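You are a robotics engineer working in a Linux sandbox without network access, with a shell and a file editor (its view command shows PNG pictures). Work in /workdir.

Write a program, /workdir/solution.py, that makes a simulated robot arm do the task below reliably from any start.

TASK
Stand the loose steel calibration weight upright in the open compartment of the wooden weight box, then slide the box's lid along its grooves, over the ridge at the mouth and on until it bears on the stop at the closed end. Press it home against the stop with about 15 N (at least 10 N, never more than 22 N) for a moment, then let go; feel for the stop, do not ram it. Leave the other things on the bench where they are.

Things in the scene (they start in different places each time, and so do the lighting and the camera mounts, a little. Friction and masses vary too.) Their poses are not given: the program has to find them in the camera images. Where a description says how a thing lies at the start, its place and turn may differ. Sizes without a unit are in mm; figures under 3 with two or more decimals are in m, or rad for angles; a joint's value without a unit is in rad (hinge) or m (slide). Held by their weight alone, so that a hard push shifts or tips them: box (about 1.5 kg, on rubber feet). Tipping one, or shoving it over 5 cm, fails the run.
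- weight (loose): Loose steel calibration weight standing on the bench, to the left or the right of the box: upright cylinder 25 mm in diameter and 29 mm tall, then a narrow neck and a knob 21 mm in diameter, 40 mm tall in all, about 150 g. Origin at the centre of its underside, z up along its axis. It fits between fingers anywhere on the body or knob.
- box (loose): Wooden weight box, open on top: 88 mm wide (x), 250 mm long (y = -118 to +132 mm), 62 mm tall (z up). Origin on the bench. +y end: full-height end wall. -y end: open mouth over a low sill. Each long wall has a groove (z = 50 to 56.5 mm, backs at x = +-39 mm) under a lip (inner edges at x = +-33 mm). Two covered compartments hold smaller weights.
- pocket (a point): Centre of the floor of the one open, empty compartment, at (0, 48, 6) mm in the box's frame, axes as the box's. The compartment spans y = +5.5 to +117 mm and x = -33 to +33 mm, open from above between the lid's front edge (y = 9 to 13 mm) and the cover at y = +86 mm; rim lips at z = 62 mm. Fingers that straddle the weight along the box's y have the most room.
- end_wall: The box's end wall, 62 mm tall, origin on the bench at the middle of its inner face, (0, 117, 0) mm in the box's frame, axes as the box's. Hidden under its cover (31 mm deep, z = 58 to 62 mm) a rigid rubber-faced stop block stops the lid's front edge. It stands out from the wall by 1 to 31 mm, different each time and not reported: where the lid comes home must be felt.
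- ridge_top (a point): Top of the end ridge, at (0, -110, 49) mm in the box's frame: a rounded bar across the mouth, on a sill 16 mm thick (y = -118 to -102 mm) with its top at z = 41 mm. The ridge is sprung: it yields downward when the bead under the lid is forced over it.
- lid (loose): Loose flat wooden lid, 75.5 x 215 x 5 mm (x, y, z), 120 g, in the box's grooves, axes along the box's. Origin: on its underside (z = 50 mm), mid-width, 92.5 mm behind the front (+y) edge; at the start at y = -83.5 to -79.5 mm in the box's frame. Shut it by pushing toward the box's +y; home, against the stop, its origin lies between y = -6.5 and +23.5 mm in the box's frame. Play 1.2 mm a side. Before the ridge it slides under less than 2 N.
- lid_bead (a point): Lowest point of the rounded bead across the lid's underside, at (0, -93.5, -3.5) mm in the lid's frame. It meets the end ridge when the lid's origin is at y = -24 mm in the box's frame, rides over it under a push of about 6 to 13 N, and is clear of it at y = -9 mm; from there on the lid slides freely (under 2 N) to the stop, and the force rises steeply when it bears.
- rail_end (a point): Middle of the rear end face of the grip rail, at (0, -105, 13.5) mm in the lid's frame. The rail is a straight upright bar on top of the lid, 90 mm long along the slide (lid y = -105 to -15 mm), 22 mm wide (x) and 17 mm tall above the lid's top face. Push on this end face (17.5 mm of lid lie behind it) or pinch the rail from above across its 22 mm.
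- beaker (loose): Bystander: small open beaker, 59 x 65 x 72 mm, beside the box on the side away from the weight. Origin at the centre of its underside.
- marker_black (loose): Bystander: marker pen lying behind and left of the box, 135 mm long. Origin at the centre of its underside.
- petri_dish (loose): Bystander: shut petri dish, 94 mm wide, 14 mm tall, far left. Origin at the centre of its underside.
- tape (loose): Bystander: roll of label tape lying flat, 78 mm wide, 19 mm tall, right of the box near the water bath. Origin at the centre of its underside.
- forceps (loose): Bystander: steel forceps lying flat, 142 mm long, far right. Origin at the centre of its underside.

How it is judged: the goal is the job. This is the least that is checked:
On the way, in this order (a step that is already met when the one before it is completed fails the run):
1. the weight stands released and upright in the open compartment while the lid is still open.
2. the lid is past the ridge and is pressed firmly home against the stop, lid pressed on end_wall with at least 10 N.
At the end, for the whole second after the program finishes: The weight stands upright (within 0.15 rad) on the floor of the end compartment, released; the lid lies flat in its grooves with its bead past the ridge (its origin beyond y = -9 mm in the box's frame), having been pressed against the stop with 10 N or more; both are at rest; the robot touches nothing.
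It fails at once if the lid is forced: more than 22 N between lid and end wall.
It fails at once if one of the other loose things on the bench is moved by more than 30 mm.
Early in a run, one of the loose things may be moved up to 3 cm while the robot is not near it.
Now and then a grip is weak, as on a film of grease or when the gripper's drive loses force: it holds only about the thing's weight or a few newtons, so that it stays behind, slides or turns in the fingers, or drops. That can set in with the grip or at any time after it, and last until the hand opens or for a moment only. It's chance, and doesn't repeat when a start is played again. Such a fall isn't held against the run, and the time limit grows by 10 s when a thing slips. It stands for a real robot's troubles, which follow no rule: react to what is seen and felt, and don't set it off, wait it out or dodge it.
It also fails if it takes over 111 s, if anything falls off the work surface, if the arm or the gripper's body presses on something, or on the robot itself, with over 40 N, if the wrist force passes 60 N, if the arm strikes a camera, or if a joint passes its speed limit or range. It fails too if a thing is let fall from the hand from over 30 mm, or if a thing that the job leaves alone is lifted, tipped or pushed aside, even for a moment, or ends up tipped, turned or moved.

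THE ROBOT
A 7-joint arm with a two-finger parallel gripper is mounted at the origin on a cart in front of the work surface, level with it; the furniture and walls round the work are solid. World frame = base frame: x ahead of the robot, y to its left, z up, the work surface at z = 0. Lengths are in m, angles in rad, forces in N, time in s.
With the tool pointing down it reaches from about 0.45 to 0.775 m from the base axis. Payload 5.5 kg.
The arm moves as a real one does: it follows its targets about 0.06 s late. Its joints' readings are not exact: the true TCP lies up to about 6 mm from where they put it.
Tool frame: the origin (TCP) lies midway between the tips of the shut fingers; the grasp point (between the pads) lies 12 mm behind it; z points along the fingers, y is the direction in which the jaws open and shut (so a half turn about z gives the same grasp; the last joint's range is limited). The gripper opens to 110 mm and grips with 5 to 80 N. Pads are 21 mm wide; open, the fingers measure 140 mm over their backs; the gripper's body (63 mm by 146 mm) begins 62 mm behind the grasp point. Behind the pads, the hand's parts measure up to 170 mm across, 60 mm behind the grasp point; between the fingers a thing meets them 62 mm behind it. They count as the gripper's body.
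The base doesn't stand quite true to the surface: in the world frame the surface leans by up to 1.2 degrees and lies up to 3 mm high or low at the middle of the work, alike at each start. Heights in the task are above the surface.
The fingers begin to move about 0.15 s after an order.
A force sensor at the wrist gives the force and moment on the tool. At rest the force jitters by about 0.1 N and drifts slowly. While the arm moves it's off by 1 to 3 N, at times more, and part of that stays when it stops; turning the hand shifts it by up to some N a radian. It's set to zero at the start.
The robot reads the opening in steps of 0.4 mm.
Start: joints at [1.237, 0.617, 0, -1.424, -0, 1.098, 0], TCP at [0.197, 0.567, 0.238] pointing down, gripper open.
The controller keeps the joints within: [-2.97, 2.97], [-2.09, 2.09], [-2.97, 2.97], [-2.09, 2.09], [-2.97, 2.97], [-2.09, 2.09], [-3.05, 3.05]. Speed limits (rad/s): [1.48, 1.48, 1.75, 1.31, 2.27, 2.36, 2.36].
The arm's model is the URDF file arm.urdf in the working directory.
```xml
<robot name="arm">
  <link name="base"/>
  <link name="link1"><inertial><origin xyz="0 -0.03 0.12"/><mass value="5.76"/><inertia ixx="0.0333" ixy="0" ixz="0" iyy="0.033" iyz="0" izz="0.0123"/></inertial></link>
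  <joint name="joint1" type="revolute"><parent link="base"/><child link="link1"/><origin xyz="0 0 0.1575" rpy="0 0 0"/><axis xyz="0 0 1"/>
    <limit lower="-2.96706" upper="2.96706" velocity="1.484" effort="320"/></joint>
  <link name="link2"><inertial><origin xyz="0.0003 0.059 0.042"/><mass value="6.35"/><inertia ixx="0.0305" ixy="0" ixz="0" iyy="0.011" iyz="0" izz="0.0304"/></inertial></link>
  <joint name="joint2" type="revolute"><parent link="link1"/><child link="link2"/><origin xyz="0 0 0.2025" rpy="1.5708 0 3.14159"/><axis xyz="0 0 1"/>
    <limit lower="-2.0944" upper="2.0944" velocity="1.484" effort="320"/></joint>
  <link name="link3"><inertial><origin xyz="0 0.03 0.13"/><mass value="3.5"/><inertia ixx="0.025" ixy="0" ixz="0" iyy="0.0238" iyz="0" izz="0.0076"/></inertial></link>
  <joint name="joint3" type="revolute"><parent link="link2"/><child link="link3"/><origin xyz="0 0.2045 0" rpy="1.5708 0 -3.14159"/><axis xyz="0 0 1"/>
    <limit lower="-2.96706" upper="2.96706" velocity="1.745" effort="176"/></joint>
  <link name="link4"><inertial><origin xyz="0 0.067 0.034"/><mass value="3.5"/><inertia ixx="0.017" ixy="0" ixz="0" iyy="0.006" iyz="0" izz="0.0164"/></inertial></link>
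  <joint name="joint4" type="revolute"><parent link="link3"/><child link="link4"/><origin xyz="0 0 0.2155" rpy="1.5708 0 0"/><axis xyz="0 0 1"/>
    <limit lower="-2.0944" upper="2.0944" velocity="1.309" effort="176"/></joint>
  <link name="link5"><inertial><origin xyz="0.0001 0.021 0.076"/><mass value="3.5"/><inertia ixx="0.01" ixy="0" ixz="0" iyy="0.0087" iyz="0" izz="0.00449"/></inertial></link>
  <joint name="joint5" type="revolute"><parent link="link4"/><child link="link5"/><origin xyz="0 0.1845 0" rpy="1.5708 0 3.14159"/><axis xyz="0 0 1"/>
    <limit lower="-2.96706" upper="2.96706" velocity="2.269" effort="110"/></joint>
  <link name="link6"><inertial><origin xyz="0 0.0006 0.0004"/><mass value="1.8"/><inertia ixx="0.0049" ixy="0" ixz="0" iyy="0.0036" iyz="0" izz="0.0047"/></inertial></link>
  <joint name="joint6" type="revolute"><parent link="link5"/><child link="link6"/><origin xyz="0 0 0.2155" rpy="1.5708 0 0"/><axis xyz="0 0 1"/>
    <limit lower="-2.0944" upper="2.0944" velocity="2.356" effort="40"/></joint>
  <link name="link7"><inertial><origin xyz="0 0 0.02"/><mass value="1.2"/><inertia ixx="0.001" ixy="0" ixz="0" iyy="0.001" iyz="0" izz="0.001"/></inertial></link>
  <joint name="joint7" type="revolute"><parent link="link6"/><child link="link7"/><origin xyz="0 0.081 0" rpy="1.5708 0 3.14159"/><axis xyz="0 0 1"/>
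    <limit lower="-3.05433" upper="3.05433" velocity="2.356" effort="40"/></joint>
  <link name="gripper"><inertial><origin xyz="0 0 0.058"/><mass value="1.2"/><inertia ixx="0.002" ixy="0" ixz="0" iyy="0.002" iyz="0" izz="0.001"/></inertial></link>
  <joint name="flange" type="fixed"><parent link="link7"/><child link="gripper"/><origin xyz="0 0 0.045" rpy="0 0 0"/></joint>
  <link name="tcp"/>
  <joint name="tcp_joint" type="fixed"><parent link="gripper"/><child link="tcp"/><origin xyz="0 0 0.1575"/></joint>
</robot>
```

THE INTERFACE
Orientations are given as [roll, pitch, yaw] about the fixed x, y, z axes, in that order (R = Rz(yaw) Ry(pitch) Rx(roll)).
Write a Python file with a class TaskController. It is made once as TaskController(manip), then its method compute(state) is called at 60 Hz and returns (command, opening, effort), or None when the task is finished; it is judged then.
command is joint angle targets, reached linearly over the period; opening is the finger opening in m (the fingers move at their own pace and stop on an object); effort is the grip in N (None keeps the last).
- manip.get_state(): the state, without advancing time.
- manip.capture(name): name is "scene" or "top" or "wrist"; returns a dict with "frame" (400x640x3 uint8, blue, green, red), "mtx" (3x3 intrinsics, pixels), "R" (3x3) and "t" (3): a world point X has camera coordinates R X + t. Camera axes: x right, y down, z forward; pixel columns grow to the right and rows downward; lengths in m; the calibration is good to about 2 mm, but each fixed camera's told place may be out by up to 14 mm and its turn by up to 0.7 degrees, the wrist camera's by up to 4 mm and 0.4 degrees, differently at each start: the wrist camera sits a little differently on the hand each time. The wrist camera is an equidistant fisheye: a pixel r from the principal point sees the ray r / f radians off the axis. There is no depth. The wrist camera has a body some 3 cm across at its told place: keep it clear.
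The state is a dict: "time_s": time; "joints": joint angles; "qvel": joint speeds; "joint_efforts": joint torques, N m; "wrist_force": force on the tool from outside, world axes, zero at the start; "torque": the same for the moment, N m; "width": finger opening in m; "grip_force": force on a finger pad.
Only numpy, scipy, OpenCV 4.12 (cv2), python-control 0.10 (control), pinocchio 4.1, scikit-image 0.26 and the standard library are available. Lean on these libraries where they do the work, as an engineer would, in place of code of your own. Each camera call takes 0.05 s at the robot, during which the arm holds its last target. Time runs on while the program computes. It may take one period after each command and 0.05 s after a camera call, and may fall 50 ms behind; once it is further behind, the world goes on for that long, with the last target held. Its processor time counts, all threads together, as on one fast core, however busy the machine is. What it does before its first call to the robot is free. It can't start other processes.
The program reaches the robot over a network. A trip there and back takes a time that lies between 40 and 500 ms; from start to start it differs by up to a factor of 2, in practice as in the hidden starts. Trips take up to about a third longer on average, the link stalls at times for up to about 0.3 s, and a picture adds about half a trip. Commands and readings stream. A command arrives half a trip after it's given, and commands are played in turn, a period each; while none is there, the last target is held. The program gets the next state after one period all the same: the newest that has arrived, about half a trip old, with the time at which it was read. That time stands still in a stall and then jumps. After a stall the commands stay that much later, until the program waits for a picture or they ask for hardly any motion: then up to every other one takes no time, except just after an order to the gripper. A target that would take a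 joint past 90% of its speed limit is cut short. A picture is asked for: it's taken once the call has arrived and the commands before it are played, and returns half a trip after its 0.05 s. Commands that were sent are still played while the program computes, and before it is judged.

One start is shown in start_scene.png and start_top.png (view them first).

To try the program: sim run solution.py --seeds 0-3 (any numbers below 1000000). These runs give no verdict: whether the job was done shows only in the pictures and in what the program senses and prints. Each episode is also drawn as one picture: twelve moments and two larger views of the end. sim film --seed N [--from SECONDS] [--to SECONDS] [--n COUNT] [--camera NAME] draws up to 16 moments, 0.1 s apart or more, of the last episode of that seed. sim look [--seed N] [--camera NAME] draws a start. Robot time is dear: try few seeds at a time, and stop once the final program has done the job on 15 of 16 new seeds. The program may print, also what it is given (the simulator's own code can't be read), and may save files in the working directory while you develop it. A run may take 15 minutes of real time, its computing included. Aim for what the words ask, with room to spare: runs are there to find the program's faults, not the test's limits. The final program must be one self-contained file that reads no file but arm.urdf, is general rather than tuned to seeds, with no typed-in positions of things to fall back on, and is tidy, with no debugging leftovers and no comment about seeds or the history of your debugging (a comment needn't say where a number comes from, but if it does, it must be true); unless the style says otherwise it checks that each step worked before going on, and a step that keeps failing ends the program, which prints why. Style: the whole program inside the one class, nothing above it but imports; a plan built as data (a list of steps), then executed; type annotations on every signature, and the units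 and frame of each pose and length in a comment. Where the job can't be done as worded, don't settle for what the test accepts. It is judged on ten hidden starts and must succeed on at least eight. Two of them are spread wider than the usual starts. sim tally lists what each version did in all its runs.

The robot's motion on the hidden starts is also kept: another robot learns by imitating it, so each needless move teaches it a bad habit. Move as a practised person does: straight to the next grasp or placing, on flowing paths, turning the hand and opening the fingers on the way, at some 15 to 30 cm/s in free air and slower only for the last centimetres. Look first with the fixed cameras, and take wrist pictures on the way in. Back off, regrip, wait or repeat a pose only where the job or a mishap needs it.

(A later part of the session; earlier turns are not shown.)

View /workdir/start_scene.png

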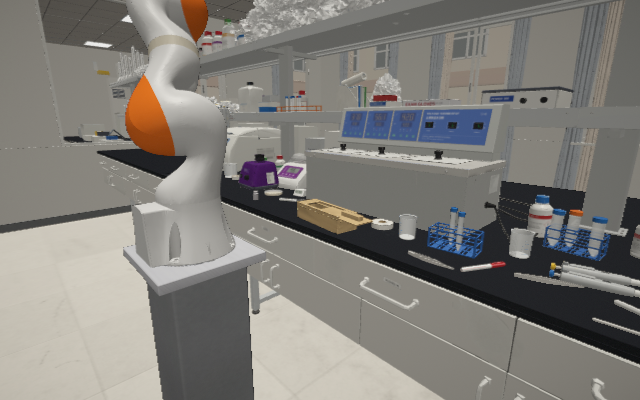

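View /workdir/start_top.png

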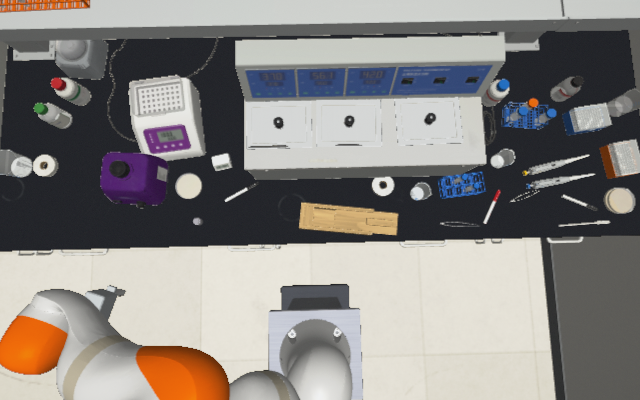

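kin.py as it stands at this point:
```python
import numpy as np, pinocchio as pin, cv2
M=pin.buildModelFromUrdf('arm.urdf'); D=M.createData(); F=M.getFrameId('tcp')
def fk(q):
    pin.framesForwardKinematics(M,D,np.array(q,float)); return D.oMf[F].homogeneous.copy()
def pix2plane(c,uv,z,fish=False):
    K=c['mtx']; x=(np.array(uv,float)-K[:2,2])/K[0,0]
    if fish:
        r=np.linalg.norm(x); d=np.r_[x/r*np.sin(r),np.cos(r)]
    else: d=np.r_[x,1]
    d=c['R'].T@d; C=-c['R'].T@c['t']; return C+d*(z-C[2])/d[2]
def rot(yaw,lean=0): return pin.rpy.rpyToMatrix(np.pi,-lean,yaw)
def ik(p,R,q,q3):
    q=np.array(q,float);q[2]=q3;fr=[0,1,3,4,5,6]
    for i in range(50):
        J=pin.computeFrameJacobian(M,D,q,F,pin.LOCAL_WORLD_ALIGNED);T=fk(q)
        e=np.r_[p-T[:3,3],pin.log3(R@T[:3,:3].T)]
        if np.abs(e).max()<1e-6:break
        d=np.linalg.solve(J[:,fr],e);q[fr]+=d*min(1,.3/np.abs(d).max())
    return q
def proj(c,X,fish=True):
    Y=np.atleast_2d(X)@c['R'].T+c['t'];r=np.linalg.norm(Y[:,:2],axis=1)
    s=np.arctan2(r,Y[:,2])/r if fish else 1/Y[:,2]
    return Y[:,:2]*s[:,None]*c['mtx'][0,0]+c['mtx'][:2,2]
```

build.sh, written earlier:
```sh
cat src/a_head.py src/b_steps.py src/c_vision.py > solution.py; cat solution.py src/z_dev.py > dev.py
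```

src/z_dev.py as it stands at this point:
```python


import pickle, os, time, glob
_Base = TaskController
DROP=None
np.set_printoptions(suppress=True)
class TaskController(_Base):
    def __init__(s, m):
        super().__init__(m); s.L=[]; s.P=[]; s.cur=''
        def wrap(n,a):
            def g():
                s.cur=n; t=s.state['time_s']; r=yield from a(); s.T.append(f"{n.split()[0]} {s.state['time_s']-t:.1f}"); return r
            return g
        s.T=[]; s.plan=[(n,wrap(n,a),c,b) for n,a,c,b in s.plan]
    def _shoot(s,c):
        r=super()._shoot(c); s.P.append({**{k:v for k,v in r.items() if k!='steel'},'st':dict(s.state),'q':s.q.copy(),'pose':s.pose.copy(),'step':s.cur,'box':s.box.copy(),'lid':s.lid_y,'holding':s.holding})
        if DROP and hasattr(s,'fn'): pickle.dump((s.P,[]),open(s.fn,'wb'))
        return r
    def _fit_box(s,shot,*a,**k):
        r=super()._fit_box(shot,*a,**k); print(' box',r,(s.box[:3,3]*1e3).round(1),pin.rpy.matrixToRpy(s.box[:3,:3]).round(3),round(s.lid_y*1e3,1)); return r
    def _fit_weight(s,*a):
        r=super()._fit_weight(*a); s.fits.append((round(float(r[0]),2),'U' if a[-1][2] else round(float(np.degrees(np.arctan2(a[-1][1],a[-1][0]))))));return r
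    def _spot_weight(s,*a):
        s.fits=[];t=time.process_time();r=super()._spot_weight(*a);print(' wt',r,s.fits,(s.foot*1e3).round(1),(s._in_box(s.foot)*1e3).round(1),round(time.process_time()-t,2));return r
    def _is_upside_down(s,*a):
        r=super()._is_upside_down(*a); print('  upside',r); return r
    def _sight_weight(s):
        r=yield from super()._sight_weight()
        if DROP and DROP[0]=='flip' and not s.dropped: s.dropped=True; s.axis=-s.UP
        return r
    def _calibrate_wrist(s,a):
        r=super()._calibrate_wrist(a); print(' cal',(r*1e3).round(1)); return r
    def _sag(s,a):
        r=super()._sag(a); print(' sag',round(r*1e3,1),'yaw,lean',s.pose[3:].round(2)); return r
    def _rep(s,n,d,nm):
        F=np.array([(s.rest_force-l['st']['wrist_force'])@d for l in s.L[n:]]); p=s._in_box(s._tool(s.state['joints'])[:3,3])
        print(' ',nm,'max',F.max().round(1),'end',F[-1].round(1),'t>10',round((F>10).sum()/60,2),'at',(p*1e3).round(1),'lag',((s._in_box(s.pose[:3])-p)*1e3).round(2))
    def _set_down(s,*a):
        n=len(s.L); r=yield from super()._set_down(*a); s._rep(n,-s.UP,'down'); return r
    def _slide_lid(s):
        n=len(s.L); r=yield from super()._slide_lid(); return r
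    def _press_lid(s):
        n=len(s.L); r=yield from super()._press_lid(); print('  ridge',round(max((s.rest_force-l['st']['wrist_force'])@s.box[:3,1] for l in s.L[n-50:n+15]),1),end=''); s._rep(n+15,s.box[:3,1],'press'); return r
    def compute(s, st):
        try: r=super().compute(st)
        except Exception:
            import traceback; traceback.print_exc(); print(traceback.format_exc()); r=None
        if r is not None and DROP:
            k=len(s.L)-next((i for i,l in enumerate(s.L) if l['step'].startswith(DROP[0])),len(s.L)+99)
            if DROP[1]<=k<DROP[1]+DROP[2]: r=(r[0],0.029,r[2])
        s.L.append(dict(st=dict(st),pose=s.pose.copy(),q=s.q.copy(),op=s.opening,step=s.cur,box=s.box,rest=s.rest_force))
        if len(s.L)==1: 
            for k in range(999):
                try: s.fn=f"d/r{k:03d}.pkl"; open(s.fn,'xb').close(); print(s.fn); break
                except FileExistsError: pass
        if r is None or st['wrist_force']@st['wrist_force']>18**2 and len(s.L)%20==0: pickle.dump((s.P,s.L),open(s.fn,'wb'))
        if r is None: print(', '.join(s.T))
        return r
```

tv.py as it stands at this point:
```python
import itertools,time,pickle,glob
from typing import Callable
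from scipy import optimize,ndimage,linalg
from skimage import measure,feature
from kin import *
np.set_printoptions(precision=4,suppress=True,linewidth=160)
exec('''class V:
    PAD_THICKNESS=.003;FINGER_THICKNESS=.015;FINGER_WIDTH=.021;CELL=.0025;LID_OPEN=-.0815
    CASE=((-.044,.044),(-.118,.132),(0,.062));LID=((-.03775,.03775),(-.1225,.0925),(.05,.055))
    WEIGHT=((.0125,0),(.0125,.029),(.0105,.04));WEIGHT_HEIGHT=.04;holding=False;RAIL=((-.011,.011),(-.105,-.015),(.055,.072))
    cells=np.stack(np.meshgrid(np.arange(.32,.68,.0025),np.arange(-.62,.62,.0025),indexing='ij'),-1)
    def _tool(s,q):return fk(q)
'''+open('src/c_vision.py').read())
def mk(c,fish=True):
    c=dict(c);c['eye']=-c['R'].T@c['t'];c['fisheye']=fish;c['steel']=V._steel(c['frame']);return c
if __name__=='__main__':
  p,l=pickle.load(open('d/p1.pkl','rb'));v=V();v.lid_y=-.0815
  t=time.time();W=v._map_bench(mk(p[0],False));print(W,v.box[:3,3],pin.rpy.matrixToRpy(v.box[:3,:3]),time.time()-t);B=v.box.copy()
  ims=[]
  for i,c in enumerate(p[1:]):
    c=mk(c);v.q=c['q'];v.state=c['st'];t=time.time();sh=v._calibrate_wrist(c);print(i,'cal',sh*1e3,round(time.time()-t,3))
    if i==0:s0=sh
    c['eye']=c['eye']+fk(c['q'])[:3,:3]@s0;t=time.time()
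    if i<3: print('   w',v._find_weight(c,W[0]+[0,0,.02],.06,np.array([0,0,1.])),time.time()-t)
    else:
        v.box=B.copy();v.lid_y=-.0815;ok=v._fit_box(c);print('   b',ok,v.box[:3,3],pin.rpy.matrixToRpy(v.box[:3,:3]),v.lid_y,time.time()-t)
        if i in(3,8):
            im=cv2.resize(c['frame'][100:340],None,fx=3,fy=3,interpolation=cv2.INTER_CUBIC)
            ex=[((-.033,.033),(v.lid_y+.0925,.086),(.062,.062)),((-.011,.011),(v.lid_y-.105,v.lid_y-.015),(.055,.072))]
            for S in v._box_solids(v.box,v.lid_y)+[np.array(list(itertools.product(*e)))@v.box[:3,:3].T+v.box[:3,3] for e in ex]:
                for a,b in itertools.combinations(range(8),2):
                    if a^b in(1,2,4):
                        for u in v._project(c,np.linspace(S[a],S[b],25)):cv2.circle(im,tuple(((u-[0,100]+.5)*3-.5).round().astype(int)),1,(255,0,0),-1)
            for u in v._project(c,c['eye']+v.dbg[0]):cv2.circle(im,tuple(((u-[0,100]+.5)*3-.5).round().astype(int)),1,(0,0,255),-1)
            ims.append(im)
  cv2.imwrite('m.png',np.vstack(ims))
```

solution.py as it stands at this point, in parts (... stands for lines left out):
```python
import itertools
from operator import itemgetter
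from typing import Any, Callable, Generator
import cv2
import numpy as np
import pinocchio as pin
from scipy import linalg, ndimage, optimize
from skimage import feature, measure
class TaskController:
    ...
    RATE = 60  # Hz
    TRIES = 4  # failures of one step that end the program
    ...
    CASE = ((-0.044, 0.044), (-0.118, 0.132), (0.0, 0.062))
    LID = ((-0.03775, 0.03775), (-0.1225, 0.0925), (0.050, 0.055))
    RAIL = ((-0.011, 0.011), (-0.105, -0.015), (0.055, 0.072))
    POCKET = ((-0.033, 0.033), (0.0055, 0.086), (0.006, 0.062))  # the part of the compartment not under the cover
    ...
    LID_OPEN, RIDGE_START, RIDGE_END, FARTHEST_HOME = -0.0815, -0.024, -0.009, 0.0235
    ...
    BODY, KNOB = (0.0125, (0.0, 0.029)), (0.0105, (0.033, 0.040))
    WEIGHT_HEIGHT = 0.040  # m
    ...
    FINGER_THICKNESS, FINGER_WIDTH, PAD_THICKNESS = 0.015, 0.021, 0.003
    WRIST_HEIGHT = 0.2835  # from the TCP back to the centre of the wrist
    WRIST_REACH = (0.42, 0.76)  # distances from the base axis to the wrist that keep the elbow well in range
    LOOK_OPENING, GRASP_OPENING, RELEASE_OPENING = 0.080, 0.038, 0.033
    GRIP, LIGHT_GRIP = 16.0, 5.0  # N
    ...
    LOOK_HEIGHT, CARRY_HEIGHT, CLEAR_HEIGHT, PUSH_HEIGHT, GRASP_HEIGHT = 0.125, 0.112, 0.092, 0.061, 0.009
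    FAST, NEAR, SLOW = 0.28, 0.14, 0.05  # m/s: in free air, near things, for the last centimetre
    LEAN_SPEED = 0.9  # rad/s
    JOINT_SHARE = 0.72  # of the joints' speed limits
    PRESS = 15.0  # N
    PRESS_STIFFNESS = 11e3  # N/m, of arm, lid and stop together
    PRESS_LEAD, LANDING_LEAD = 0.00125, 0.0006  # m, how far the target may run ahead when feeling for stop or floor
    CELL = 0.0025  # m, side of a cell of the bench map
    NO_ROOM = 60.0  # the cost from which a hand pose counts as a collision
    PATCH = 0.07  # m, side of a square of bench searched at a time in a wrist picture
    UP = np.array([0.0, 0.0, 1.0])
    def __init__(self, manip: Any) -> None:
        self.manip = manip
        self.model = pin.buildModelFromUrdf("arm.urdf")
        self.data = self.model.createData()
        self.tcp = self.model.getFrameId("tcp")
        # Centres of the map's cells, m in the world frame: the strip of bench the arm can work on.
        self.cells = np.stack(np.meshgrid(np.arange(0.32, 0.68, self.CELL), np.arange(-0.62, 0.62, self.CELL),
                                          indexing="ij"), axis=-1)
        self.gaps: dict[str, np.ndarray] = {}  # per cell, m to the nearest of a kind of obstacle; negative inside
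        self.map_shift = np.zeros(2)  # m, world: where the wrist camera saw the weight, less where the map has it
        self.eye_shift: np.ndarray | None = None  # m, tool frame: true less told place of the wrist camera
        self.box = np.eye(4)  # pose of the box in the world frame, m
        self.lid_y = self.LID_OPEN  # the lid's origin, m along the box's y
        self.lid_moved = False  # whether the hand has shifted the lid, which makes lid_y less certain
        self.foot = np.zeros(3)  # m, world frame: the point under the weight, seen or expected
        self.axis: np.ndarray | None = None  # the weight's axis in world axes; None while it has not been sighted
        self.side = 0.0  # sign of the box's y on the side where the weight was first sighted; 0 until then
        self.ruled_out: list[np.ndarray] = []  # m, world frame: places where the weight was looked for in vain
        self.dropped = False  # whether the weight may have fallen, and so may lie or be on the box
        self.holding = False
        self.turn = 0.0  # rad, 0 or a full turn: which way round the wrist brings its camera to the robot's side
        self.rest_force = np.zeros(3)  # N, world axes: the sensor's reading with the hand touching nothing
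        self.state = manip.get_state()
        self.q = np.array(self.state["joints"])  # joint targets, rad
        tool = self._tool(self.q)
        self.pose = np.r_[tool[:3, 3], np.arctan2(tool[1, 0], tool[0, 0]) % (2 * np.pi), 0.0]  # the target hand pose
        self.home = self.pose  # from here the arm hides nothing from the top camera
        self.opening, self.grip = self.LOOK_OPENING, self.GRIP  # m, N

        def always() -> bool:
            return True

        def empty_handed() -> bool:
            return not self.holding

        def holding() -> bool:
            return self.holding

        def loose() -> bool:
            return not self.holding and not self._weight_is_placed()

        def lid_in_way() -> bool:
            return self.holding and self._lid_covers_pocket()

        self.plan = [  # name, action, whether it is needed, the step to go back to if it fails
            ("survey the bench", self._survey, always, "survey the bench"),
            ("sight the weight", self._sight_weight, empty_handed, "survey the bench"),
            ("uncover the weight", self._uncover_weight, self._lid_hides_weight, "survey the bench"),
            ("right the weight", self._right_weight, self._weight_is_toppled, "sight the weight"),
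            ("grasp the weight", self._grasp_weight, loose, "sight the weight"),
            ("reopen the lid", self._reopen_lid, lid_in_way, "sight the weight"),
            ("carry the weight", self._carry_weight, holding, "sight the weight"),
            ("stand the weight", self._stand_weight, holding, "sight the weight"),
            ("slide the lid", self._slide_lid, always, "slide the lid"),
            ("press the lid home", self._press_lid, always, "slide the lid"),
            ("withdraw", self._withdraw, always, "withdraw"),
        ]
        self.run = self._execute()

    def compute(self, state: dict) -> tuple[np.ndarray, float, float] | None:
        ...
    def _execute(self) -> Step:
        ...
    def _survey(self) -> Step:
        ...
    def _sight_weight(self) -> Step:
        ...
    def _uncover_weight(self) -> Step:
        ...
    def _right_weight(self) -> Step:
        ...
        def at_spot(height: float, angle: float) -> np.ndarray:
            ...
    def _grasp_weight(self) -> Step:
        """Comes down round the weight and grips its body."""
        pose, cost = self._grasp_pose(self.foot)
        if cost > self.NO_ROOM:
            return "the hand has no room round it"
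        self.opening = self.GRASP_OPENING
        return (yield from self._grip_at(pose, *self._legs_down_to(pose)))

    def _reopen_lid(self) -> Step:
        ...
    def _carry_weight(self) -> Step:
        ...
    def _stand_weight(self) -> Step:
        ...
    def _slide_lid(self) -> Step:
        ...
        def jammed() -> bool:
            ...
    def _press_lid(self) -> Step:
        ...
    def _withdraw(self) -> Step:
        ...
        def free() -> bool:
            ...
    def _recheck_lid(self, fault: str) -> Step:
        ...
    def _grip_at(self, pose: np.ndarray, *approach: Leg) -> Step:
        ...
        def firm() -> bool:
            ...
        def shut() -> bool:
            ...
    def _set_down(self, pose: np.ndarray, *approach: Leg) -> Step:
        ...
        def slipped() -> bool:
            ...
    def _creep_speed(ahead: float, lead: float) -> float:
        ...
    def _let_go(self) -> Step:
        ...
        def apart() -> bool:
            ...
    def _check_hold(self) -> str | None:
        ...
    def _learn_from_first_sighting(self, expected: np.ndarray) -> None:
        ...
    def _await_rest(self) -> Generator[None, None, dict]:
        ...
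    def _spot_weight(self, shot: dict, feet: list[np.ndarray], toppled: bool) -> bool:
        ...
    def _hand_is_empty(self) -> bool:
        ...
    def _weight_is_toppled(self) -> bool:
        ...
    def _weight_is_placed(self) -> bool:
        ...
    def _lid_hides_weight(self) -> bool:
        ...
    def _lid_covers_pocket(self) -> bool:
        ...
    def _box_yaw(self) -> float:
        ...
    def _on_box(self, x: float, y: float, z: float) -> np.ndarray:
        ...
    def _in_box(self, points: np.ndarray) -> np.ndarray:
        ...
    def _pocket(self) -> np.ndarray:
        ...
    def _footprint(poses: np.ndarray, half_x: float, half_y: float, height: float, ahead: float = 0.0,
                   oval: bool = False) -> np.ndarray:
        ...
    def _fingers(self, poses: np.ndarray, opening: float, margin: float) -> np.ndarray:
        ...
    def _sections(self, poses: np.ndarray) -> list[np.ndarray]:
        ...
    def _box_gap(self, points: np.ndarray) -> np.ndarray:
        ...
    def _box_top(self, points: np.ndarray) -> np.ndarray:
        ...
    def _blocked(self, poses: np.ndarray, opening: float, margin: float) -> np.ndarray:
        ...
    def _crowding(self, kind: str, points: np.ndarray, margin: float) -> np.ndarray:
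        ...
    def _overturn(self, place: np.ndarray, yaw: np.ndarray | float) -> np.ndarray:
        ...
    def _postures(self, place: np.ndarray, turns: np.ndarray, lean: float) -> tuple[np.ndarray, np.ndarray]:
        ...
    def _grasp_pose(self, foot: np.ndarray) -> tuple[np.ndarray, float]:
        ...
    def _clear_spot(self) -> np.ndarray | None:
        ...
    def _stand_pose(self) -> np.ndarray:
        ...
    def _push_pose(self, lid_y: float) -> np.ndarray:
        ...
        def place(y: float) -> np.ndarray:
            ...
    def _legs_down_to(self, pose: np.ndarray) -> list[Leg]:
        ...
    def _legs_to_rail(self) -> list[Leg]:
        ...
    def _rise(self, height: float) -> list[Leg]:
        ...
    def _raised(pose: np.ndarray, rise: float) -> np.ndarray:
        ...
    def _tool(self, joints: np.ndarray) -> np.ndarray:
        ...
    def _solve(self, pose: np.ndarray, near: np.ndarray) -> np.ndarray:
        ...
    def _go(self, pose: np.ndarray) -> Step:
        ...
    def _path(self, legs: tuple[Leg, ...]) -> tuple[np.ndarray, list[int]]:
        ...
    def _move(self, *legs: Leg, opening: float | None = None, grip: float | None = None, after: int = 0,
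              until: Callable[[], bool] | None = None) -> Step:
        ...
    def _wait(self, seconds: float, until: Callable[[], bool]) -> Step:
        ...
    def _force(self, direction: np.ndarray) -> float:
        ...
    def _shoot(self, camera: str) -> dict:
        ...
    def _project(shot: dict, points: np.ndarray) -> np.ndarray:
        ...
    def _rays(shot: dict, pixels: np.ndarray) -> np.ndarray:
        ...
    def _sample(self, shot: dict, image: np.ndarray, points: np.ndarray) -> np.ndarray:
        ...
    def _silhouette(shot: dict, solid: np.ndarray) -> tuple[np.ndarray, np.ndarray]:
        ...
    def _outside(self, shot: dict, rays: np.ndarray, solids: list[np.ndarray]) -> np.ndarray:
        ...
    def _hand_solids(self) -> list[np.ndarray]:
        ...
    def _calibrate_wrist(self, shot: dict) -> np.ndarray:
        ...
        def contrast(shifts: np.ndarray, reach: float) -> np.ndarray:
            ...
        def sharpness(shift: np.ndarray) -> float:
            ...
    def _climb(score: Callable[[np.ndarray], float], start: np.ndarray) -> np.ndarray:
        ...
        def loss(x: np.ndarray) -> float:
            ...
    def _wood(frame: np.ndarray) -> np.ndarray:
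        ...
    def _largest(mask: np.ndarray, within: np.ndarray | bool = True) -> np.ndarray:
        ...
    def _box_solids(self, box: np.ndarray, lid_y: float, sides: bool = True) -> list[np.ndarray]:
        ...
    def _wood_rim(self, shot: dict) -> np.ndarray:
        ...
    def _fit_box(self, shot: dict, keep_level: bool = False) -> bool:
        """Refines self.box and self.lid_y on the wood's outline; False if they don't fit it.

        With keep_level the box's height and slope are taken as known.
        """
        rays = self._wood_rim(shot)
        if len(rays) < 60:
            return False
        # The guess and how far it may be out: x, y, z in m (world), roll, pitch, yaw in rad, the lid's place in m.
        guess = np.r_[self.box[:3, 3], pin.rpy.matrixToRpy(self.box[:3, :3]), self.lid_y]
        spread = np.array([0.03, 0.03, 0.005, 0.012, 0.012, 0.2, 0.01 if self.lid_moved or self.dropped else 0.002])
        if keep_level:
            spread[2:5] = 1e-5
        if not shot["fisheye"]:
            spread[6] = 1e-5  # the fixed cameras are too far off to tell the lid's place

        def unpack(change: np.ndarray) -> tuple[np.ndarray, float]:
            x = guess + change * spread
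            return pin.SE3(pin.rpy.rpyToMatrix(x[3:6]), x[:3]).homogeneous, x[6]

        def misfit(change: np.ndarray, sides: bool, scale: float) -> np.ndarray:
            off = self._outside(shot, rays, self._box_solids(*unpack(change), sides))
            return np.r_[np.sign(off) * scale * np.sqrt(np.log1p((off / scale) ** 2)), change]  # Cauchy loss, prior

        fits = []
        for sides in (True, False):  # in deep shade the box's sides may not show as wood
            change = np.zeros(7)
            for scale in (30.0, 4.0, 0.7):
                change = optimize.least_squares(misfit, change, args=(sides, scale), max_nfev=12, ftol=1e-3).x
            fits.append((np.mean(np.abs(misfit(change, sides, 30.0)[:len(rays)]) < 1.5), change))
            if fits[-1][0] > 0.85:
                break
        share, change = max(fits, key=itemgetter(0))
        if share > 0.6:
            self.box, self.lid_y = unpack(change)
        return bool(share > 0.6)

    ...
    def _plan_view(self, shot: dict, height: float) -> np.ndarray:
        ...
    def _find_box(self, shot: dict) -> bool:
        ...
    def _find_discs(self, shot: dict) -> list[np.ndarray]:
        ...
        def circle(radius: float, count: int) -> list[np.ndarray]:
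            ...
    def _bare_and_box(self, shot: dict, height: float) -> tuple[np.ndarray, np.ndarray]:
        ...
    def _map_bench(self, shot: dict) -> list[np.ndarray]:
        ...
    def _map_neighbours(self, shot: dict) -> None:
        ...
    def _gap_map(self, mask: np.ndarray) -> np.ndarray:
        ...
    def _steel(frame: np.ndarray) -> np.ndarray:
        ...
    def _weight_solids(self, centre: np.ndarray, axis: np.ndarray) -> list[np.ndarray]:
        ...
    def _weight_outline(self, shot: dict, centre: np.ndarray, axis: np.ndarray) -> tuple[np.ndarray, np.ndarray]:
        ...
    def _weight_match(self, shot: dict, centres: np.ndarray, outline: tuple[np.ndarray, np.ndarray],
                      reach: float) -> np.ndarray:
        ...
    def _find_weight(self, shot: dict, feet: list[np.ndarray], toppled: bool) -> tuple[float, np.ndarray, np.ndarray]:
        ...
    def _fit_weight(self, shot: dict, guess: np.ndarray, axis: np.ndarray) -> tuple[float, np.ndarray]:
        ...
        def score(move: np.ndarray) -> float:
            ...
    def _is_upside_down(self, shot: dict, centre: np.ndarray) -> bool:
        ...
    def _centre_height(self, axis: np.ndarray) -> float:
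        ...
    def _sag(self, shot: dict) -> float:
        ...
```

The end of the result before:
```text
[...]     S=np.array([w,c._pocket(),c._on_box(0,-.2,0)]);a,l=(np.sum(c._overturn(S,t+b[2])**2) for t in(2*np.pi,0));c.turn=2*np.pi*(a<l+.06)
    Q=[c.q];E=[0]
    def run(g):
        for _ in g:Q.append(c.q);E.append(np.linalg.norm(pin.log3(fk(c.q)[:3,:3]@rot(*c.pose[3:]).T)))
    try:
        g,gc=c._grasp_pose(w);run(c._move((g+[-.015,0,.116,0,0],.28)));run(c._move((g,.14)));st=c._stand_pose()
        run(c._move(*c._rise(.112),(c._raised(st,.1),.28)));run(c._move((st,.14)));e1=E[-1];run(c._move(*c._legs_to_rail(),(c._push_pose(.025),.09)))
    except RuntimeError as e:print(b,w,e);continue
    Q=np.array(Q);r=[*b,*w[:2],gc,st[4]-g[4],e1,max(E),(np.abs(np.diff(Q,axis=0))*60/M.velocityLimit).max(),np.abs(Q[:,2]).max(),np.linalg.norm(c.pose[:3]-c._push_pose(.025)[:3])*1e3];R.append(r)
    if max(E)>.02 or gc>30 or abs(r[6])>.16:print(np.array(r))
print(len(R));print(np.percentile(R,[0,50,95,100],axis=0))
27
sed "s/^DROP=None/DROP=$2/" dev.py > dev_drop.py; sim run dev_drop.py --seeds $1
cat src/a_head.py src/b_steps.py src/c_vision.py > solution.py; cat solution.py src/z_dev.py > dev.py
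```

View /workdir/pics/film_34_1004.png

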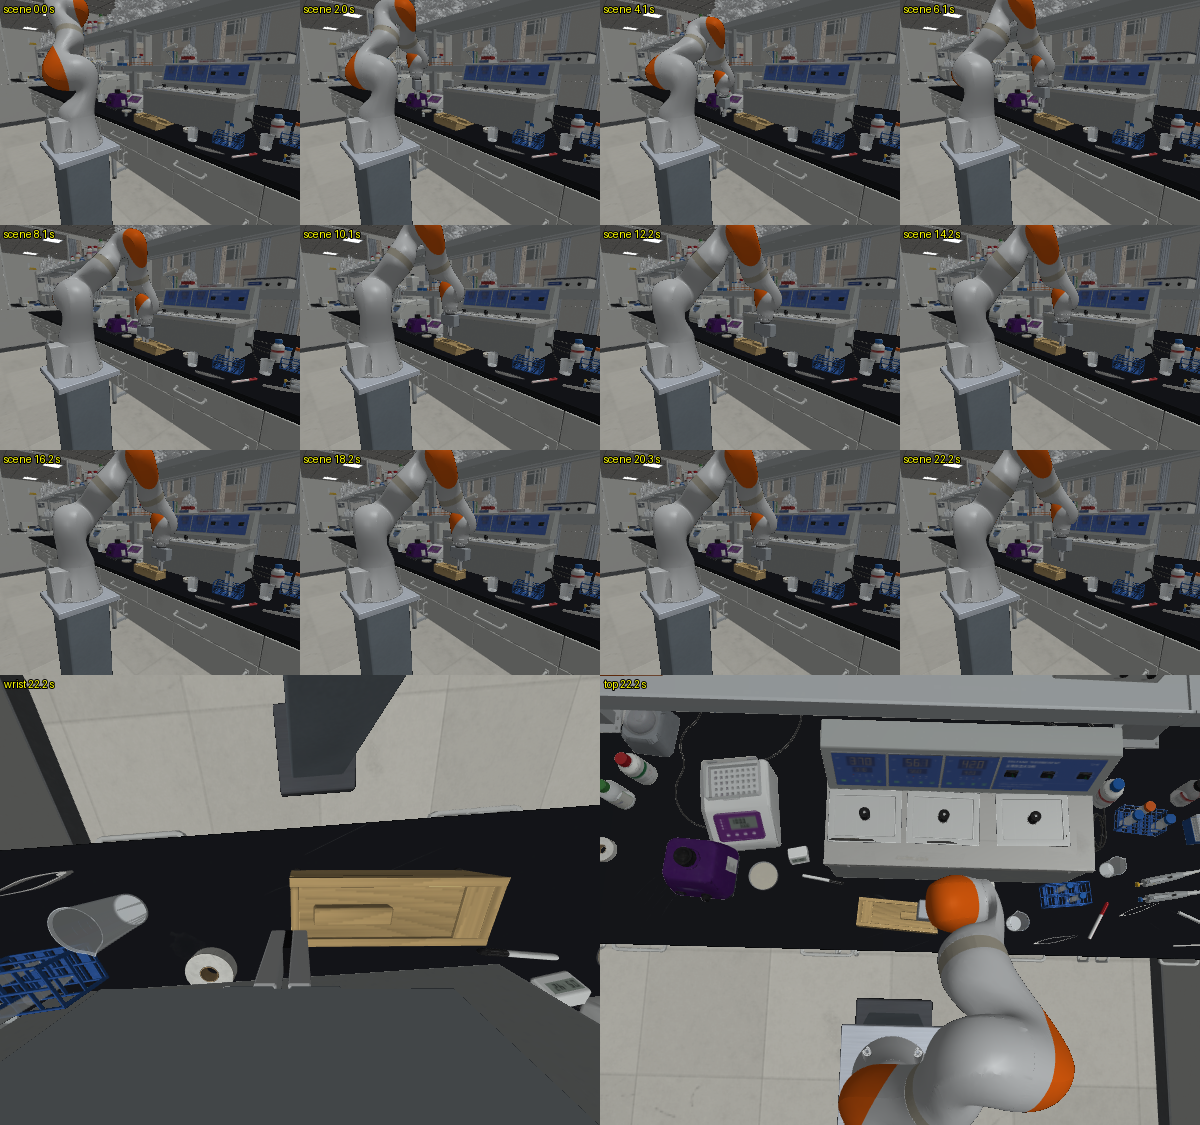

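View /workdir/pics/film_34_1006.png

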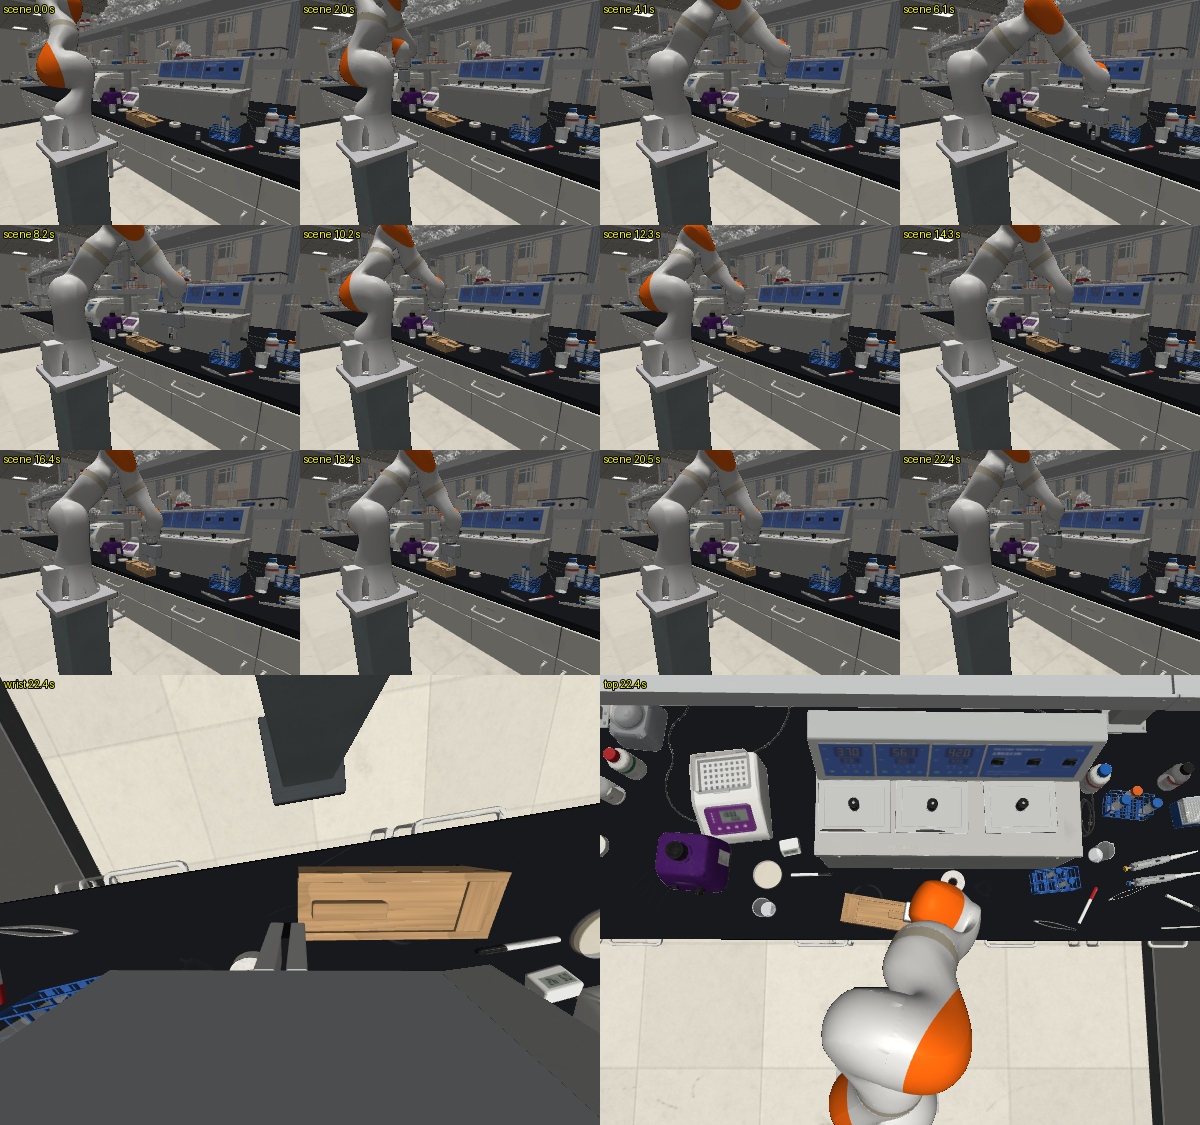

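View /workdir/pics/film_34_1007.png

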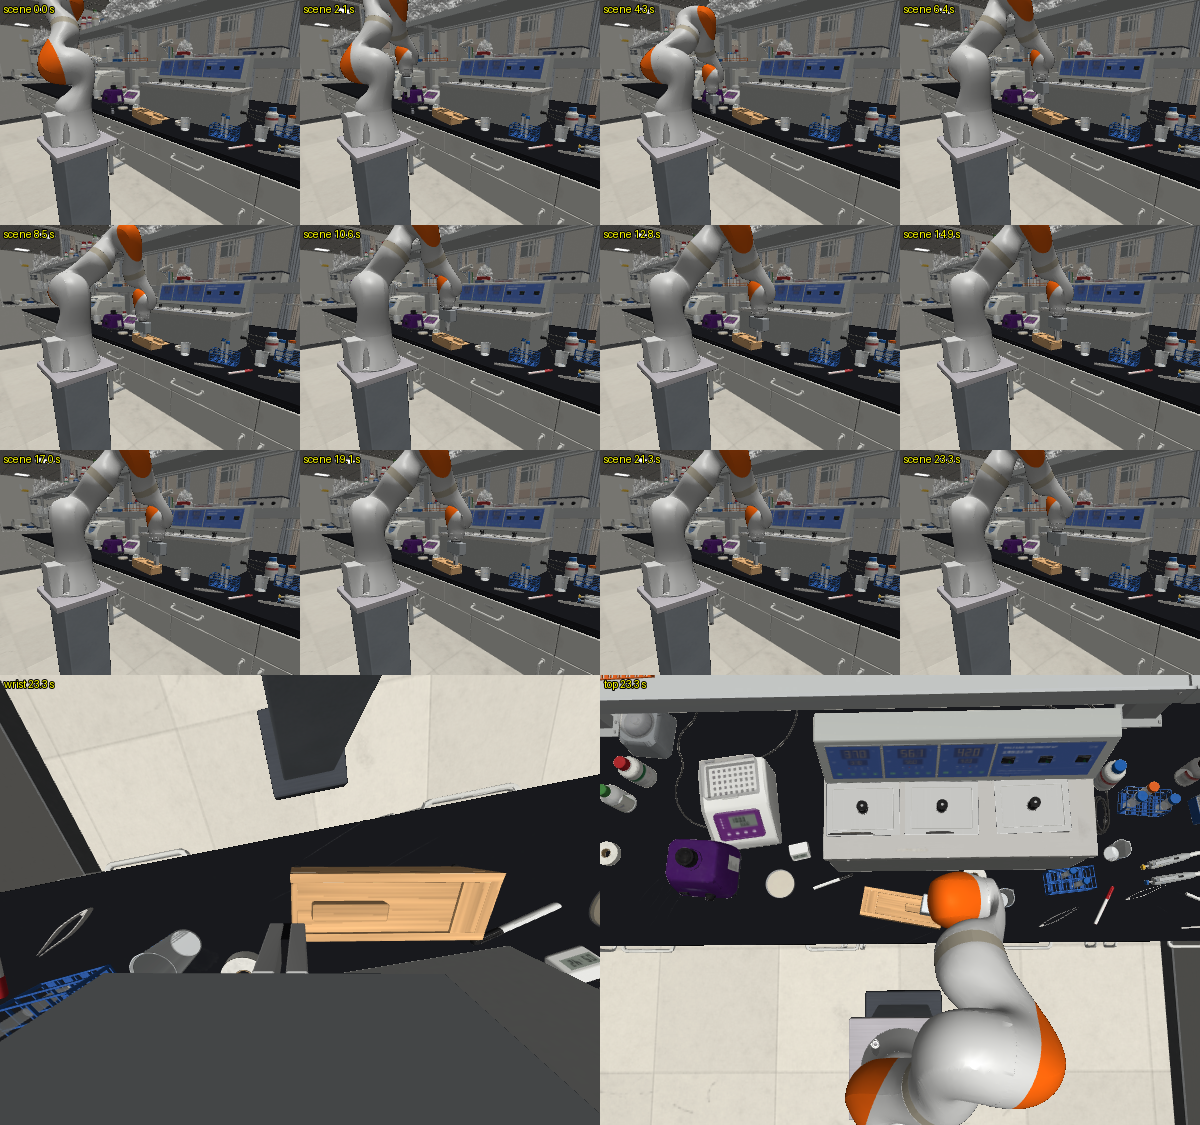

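```bash
cd /workdir && cp solution.py prev_solution.py && cat > rm.py <<'EOF'
import glob,pickle,solution
from kin import *
np.set_printoptions(precision=0,suppress=True,linewidth=170)
d=pickle.load(open('d/p0.pkl','rb'))
class Mp:
    def get_state(s):return dict(d['st'])
    def capture(s,n):return s.c
R=[]
for f in sorted(glob.glob('L/top_*.png')):
    m=Mp();m.c=dict(d['top']);m.c['frame']=cv2.imread(f);c=solution.TaskController(m);list(c._survey())
    g,_=c._grasp_pose(c.foot);p=g+[-.015,0,0,0,0]
    gap=lambda k,P:1e3*solution.ndimage.map_coordinates(c.gaps[k],((P-c.cells[0,0])/c.CELL).T,order=1,mode='nearest').min()
    F=c._fingers(p,.08,0)
    R.append([c.foot[0]*1e3,c.foot[1]*1e3,c._box_gap(F).min()*1e3,gap('things',F),gap('apparatus',c._sections(p)[0]),min(gap('apparatus',s) for s in c._sections(p))])
R=np.array(R);print(np.percentile(R,[0,5,10,25,50,75,90,100],axis=0))
for b,t,a in((40,20,30),(45,-99,30),(45,0,30),(45,10,30),(45,20,30)):print(b,t,a,np.mean((R[:,2]>b)&(R[:,3]>t)&(R[:,5]>a)))
print(R[(R[:,3]<20)&(R[:,2]>45)&(R[:,5]>30)])
# top-to-wrist shifts of box and weight in the logged runs
np.set_printoptions(precision=1)
for f in sorted(glob.glob('d/r*.pkl')):
    try:P,L=pickle.load(open(f,'rb'))
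    except Exception:continue
    if len(P)<4:continue
    c=solution.TaskController(Mp());t=P[0];t['steel']=c._steel(t['frame'])
    if not c._find_box(t):continue
    e=c._map_bench(t);b0=c.box[:2,3].copy();H=[l for l in L if l['step'].startswith('carry')]
    if not(e and H):continue
    print(f,'box',(P[3]['box'][:2,3]-b0)*1e3,'weight',(H[0]['pose'][:2]-e[0][:2])*1e3,'t',[round(p['st']['time_s'],1) for p in P[:3]])
EOF
python3 rm.py
```

```text
[[ 363. -483.  -37.  -13.    6.    6.]
 [ 383. -441.   -2.   -5.   21.   16.]
 [ 393. -424.   16.    3.   25.   21.]
 [ 423. -360.   59.   13.   40.   28.]
 [ 458.  205.  129.   28.   67.   57.]
 [ 503.  360.  216.   43.   94.   81.]
 [ 525.  407.  286.   54.  128.  119.]
 [ 570.  460.  359.   73.  177.  177.]]
40 20 30 0.3375796178343949
45 -99 30 0.5477707006369427
45 0 30 0.5031847133757962
45 10 30 0.4394904458598726
45 20 30 0.33121019108280253
[[ 533.  350.  107.    6.   74.   74.]
 [ 420.  352.  149.   17.  129.  129.]
 [ 365. -423.  299.   -6.   86.   64.]
 [ 425.  360.  126.    7.  131.  131.]
 [ 510.  365.  228.   15.   71.   71.]
 [ 493.  427.  140.   18.   39.   39.]
 [ 388. -423.  209.   12.   85.   57.]
 [ 383. -448.  140.    5.   78.   60.]
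 [ 370. -360.  120.   -6.   94.   67.]
 [ 363. -428.  225.   -3.   76.   60.]
 [ 455. -353.  164.    6.   48.   31.]
 [ 525.  397.  303.   15.   52.   52.]
 [ 385.  347.  124.  -13.  177.  177.]
 [ 543.  360.  241.    2.   56.   56.]
 [ 413. -415.  115.    7.   57.   43.]
 [ 480.  355.   90.   14.  120.  119.]
 [ 405. -395.  236.   11.   64.   58.]
 [ 423. -375.  256.   10.   88.   71.]
 [ 370. -465.  349.   15.   89.   58.]
 [ 385.  227.   80.   16.  154.  123.]
 [ 498. -323.   52.   15.   47.   32.]
 [ 380. -410.  160.    0.   98.   66.]
 [ 373. -405.  260.   -7.  104.   73.]
 [ 410. -458.  320.   19.   81.   53.]
 [ 395.  440.  184.    5.   85.   85.]
 [ 383. -323.  182.   17.  114.  114.]
 [ 520.  407.  157.  -12.   48.   48.]
 [ 518.  372.   77.   11.   81.   81.]
 [ 383.  267.  123.   12.  163.  145.]
 [ 443. -300.   51.    5.   58.   53.]
 [ 413.  190.   66.    3.  164.  138.]
 [ 528.  380.  230.   -3.   76.   76.]
 [ 388. -463.  327.   14.   78.   53.]
 [ 413. -378.  296.   12.   89.   81.]]
d/r000.pkl box [  6.4 -22.3] weight [ 35.6 -30.6] t [0.3, 4.5, 9.2]
d/r001.pkl box [-4.7  6.9] weight [13.5  2. ] t [0.2, 4.5, 9.1]
d/r002.pkl box [-3.9 -2.6] weight [-2.4  0.3] t [0.2, 2.3, 6.3]
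d/r003.pkl box [  6.1 -10.2] weight [ 9.  -5.2] t [0.2, 2.3, 7.3]
d/r004.pkl box [-17.   -6.6] weight [0.5 8.8] t [0.2, 4.6, 9.0]
d/r005.pkl box [-5.3 -3.9] weight [-9.1 16.3] t [0.2, 3.3, 8.3]
d/r006.pkl box [11.1 -0.2] weight [13.6 -1.5] t [0.2, 2.7, 6.3]
d/r008.pkl box [4.8 3.9] weight [ -5.6 149.1] t [0.2, 4.5, 8.4]
d/r009.pkl box [-4.  -9.5] weight [  5.8 -28.3] t [0.2, 4.8, 9.7]
d/r010.pkl box [0. 0.] weight [6.5 1.3] t [0.2, 2.6, 6.0]
d/r011.pkl box [-0.9 -2.1] weight [5.2 1.3] t [0.2, 2.1, 6.2]
d/r013.pkl box [-0.8 -2.2] weight [5.5 1. ] t [0.2, 2.1, 6.2]
d/r014.pkl box [0. 0.] weight [-14.2  -3. ] t [0.2, 4.9, 8.1]
d/r017.pkl box [0. 0.] weight [31.5 -5.2] t [0.2, 2.5, 16.6]
d/r018.pkl box [ -7.7 -12.7] weight [ 0.8 21.6] t [0.2, 2.3, 6.7]
d/r020.pkl box [0. 0.] weight [-14.   -3.1] t [0.2, 4.9, 9.1]
d/r021.pkl box [0. 0.] weight [34.1 -7.6] t [0.2, 2.5, 23.4]
d/r022.pkl box [10.5 -4.3] weight [ 2.6 26.3] t [0.2, 4.2, 8.9]
d/r023.pkl box [-2.   7.7] weight [-19.   20.4] t [0.2, 4.8, 9.1]
```

```bash
cd /workdir && python3 - <<'EOF'
import re,glob
def sub(old,new):
    hits=[f for f in glob.glob('src/[abc]_*.py') if old in open(f).read()]
    assert len(hits)==1,(old,hits)
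    s=open(hits[0]).read();assert s.count(old)==1;open(hits[0],'w').write(s.replace(old,new))
sub('''        """Comes down round the weight and grips its body."""
''','''        """Comes down round the weight and grips its body.

        Until the hand is near it the weight may be moved, so the first approach takes a last look from just above it.
        """
''')
sub('''        self.opening = self.GRASP_OPENING
        return (yield from self._grip_at(pose, *self._legs_down_to(pose)))
''','''        self.opening, legs = self.GRASP_OPENING, self._legs_down_to(pose)
        if not self.seen_close:
            yield from self._move(legs.pop(0), (self._raised(pose, 0.05), self.NEAR))
            self.seen_close, sighted = True, self.foot + self.UP * self._centre_height(self.UP)
            match, centre = self._fit_weight(self._shoot("wrist"), sighted, self.UP)
            if match < 0.6 or np.linalg.norm((centre - sighted)[:2]) > 0.004:
                return "it is no longer where it was sighted"
        return (yield from self._grip_at(pose, *legs))
''')
sub('''        self.dropped = False  # whether''','''        self.seen_close = False  # whether the weight has been looked at from just above
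        self.dropped = False  # whether''')
s=open('src/z_dev.py').read()
s=s.replace("r=super()._fit_weight(*a); s.fits","r=super()._fit_weight(*a)\n        if s.cur.startswith('grasp'): print(' close',round(float(r[0]),2),((r[1]-a[1])*1e3).round(1),s.state['time_s'])\n        s.fits")
open('src/z_dev.py','w').write(s)
EOF
sh build.sh && awk 'length>120' solution.py; sim run dev.py --seeds 1005; sim run dev.py --seeds 1003
```

```text
seed 1005: ran (23.52 s, 0.48 s of it while the program computed)
  peaks (forces smoothed over 0.04 s; joint_speed as a share of its limit): {'wrist_N': 14.45, 'joint_speed': 0.72}
  printed:
     box True [497.   43.3  -0. ] [ 0.    -0.     0.078] -81.5
    d/r024.pkl
     cal [2.5 1.2 1.1]
     wt True [(0.81, 'U'), (0.81, 'U')] [416.6 441.8  -8.7] [-49.3 403.6  -8.7] 0.02
     close 0.1 [ 1.7  0.2 -5.6] 3.9583
    Could not grasp the weight: it is no longer where it was sighted.
     wt True [(0.81, 'U'), (0.35, 'U')] [431.9 456.1 -10.1] [-33.  416.7  -2.2] 0.02
     box True [505.5  54.6  -3. ] [-0.016  0.014  0.079] -80.2
     sag -1.5 yaw,lean [ 6.36 -0.  ]
      down max 11.2 end 1.0 t>10 0.47 at [ 0.1 49.  12.2] lag [-0.15  0.   -0.16]
     box True [505.6  55.   -3.1] [-0.019  0.014  0.078] -79.5
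     wt True [(0.75, 'U'), (0.55, 30), (0.53, 45), (0.5, -105), (0.51, 15)] [502.3 104.    1.8] [ 0.5 49.   5.9] 0.09
    The weight stands in the compartment.
    The lid is home at y = 3 mm in the box's frame, pressed with 14.3 N.
      ridge 11.2  press max 14.3 end 14.2 t>10 1.17 at [  -0.  -116.6   61. ] lag [ 0.02  1.05 -0.02]
    survey 0.2, sight 2.3, grasp 1.4, sight 1.0, grasp 1.9, carry 2.3, stand 3.7, slide 3.1, press 5.0, withdraw 1.0
seed 1005 drawn, picture: /workdir/pics/film_35_1005.png
1 run
seed 1003: ran (28.29 s, 1.28 s of it while the program computed)
  peaks (forces smoothed over 0.04 s; joint_speed as a share of its limit): {'wrist_N': 14.5, 'joint_speed': 0.61}
  printed:
     box True [500.3 -58.2  -0. ] [ 0.    -0.     0.092] -81.5
    d/r025.pkl
     cal [-2.2  1.3 -0.6]
     wt True [(0.79, 'U'), (0.79, 'U')] [ 471.1 -450.5    1. ] [ -65.2 -387.9    1. ] 0.02
     close 0.79 [-0.2  0.6  0.3] 6.4167
    Could not carry the weight: it slipped from the fingers.
     box True [487.9 -72.5   0.2] [-0.002 -0.     0.119] -76.2
      upside False
     wt True [(0.78, 'U'), (0.55, 0), (0.56, 180), (0.5, 15), (0.48, -165)] [ 471.8 -451.     0.8] [ -61.1 -373.9   -0. ] 0.73
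      upside False
     wt True [(0.78, 'U'), (0.55, 0), (0.56, 180), (0.49, 15), (0.49, -15)] [ 471.8 -451.1    0.8] [ -61. -374.   -0.] 0.09
     box True [492.1 -72.9  -1.5] [-0.018  0.013  0.098] -80.5
     sag -1.0 yaw,lean [0.12 0.06]
      down max 13.1 end 2.2 t>10 0.37 at [-0.1 48.9 12.5] lag [-0.01  0.   -0.07]
     box True [491.9 -72.5  -2.2] [-0.018  0.017  0.098] -80.1
      upside False
     wt True [(0.81, 'U'), (0.53, 45), (0.54, 30), (0.51, -135), (0.53, -150)] [487.1 -23.9   2.9] [-0.1 48.8  5.9] 0.08
    The weight stands in the compartment.
    The lid is home at y = -4 mm in the box's frame, pressed with 14.3 N.
      ridge 11.6  press max 14.5 end 14.3 t>10 1.53 at [   0.1 -123.8   61.2] lag [-0.07  1.18 -0.18]
    survey 0.3, sight 4.7, grasp 2.8, carry 0.7, sight 2.1, grasp 2.0, carry 2.5, stand 4.0, slide 3.1, press 3.7, withdraw 1.0
seed 1003 drawn, picture: /workdir/pics/film_36_1003.png
1 run
```

```bash
cd /workdir && python3 - <<'EOF'
f='src/c_vision.py';s=open(f).read()
old='''        spread = np.array([0.03, 0.03, 0.005, 0.012, 0.012, 0.2, 0.01 if self.lid_moved or self.dropped else 0.002])
'''
new='''        knocked = self.dropped and self._box_gap(self.foot[:2]) < 0.05  # a falling weight may have shifted the lid
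        spread = np.array([0.03, 0.03, 0.005, 0.012, 0.012, 0.2, 0.01 if self.lid_moved or knocked else 0.002])
'''
assert s.count(old)==1;open(f,'w').write(s.replace(old,new))
EOF
sh build.sh && awk 'length>120' solution.py; md5sum solution.py; sim run solution.py --seeds 2000-2003
```

```text
a37c71a0aeedc0fb9e28fd401bd0b015  solution.py
seed 2000: ran (30.62 s, 1.33 s of it while the program computed)
  peaks (forces smoothed over 0.04 s; joint_speed as a share of its limit): {'wrist_N': 14.15, 'joint_speed': 0.72}
  printed:
    Could not carry the weight: it slipped from the fingers.
    The weight stands in the compartment.
    The lid is home at y = 9 mm in the box's frame, pressed with 14.1 N.
seed 2001: ran (26.54 s, 0.44 s of it while the program computed)
  peaks (forces smoothed over 0.04 s; joint_speed as a share of its limit): {'wrist_N': 14.35, 'joint_speed': 0.73}
  printed:
    The weight stands in the compartment.
    The lid is home at y = 19 mm in the box's frame, pressed with 14.4 N.
seed 2002: ran (20.17 s, 0.42 s of it while the program computed)
  peaks (forces smoothed over 0.04 s; joint_speed as a share of its limit): {'wrist_N': 14.28, 'joint_speed': 0.72}
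  printed:
    The weight stands in the compartment.
    The lid is home at y = -2 mm in the box's frame, pressed with 14.6 N.
seed 2003: ran (26.44 s, 0.44 s of it while the program computed)
  peaks (forces smoothed over 0.04 s; joint_speed as a share of its limit): {'wrist_N': 14.15, 'joint_speed': 0.64}
  printed:
    The weight stands in the compartment.
    The lid is home at y = 17 mm in the box's frame, pressed with 14.2 N.
seed 2000 drawn, picture: /workdir/pics/film_40_2000.png
seed 2001 drawn, picture: /workdir/pics/film_40_2001.png
seed 2002 drawn, picture: /workdir/pics/film_40_2002.png
seed 2003 drawn, picture: /workdir/pics/film_40_2003.png
4 run
```

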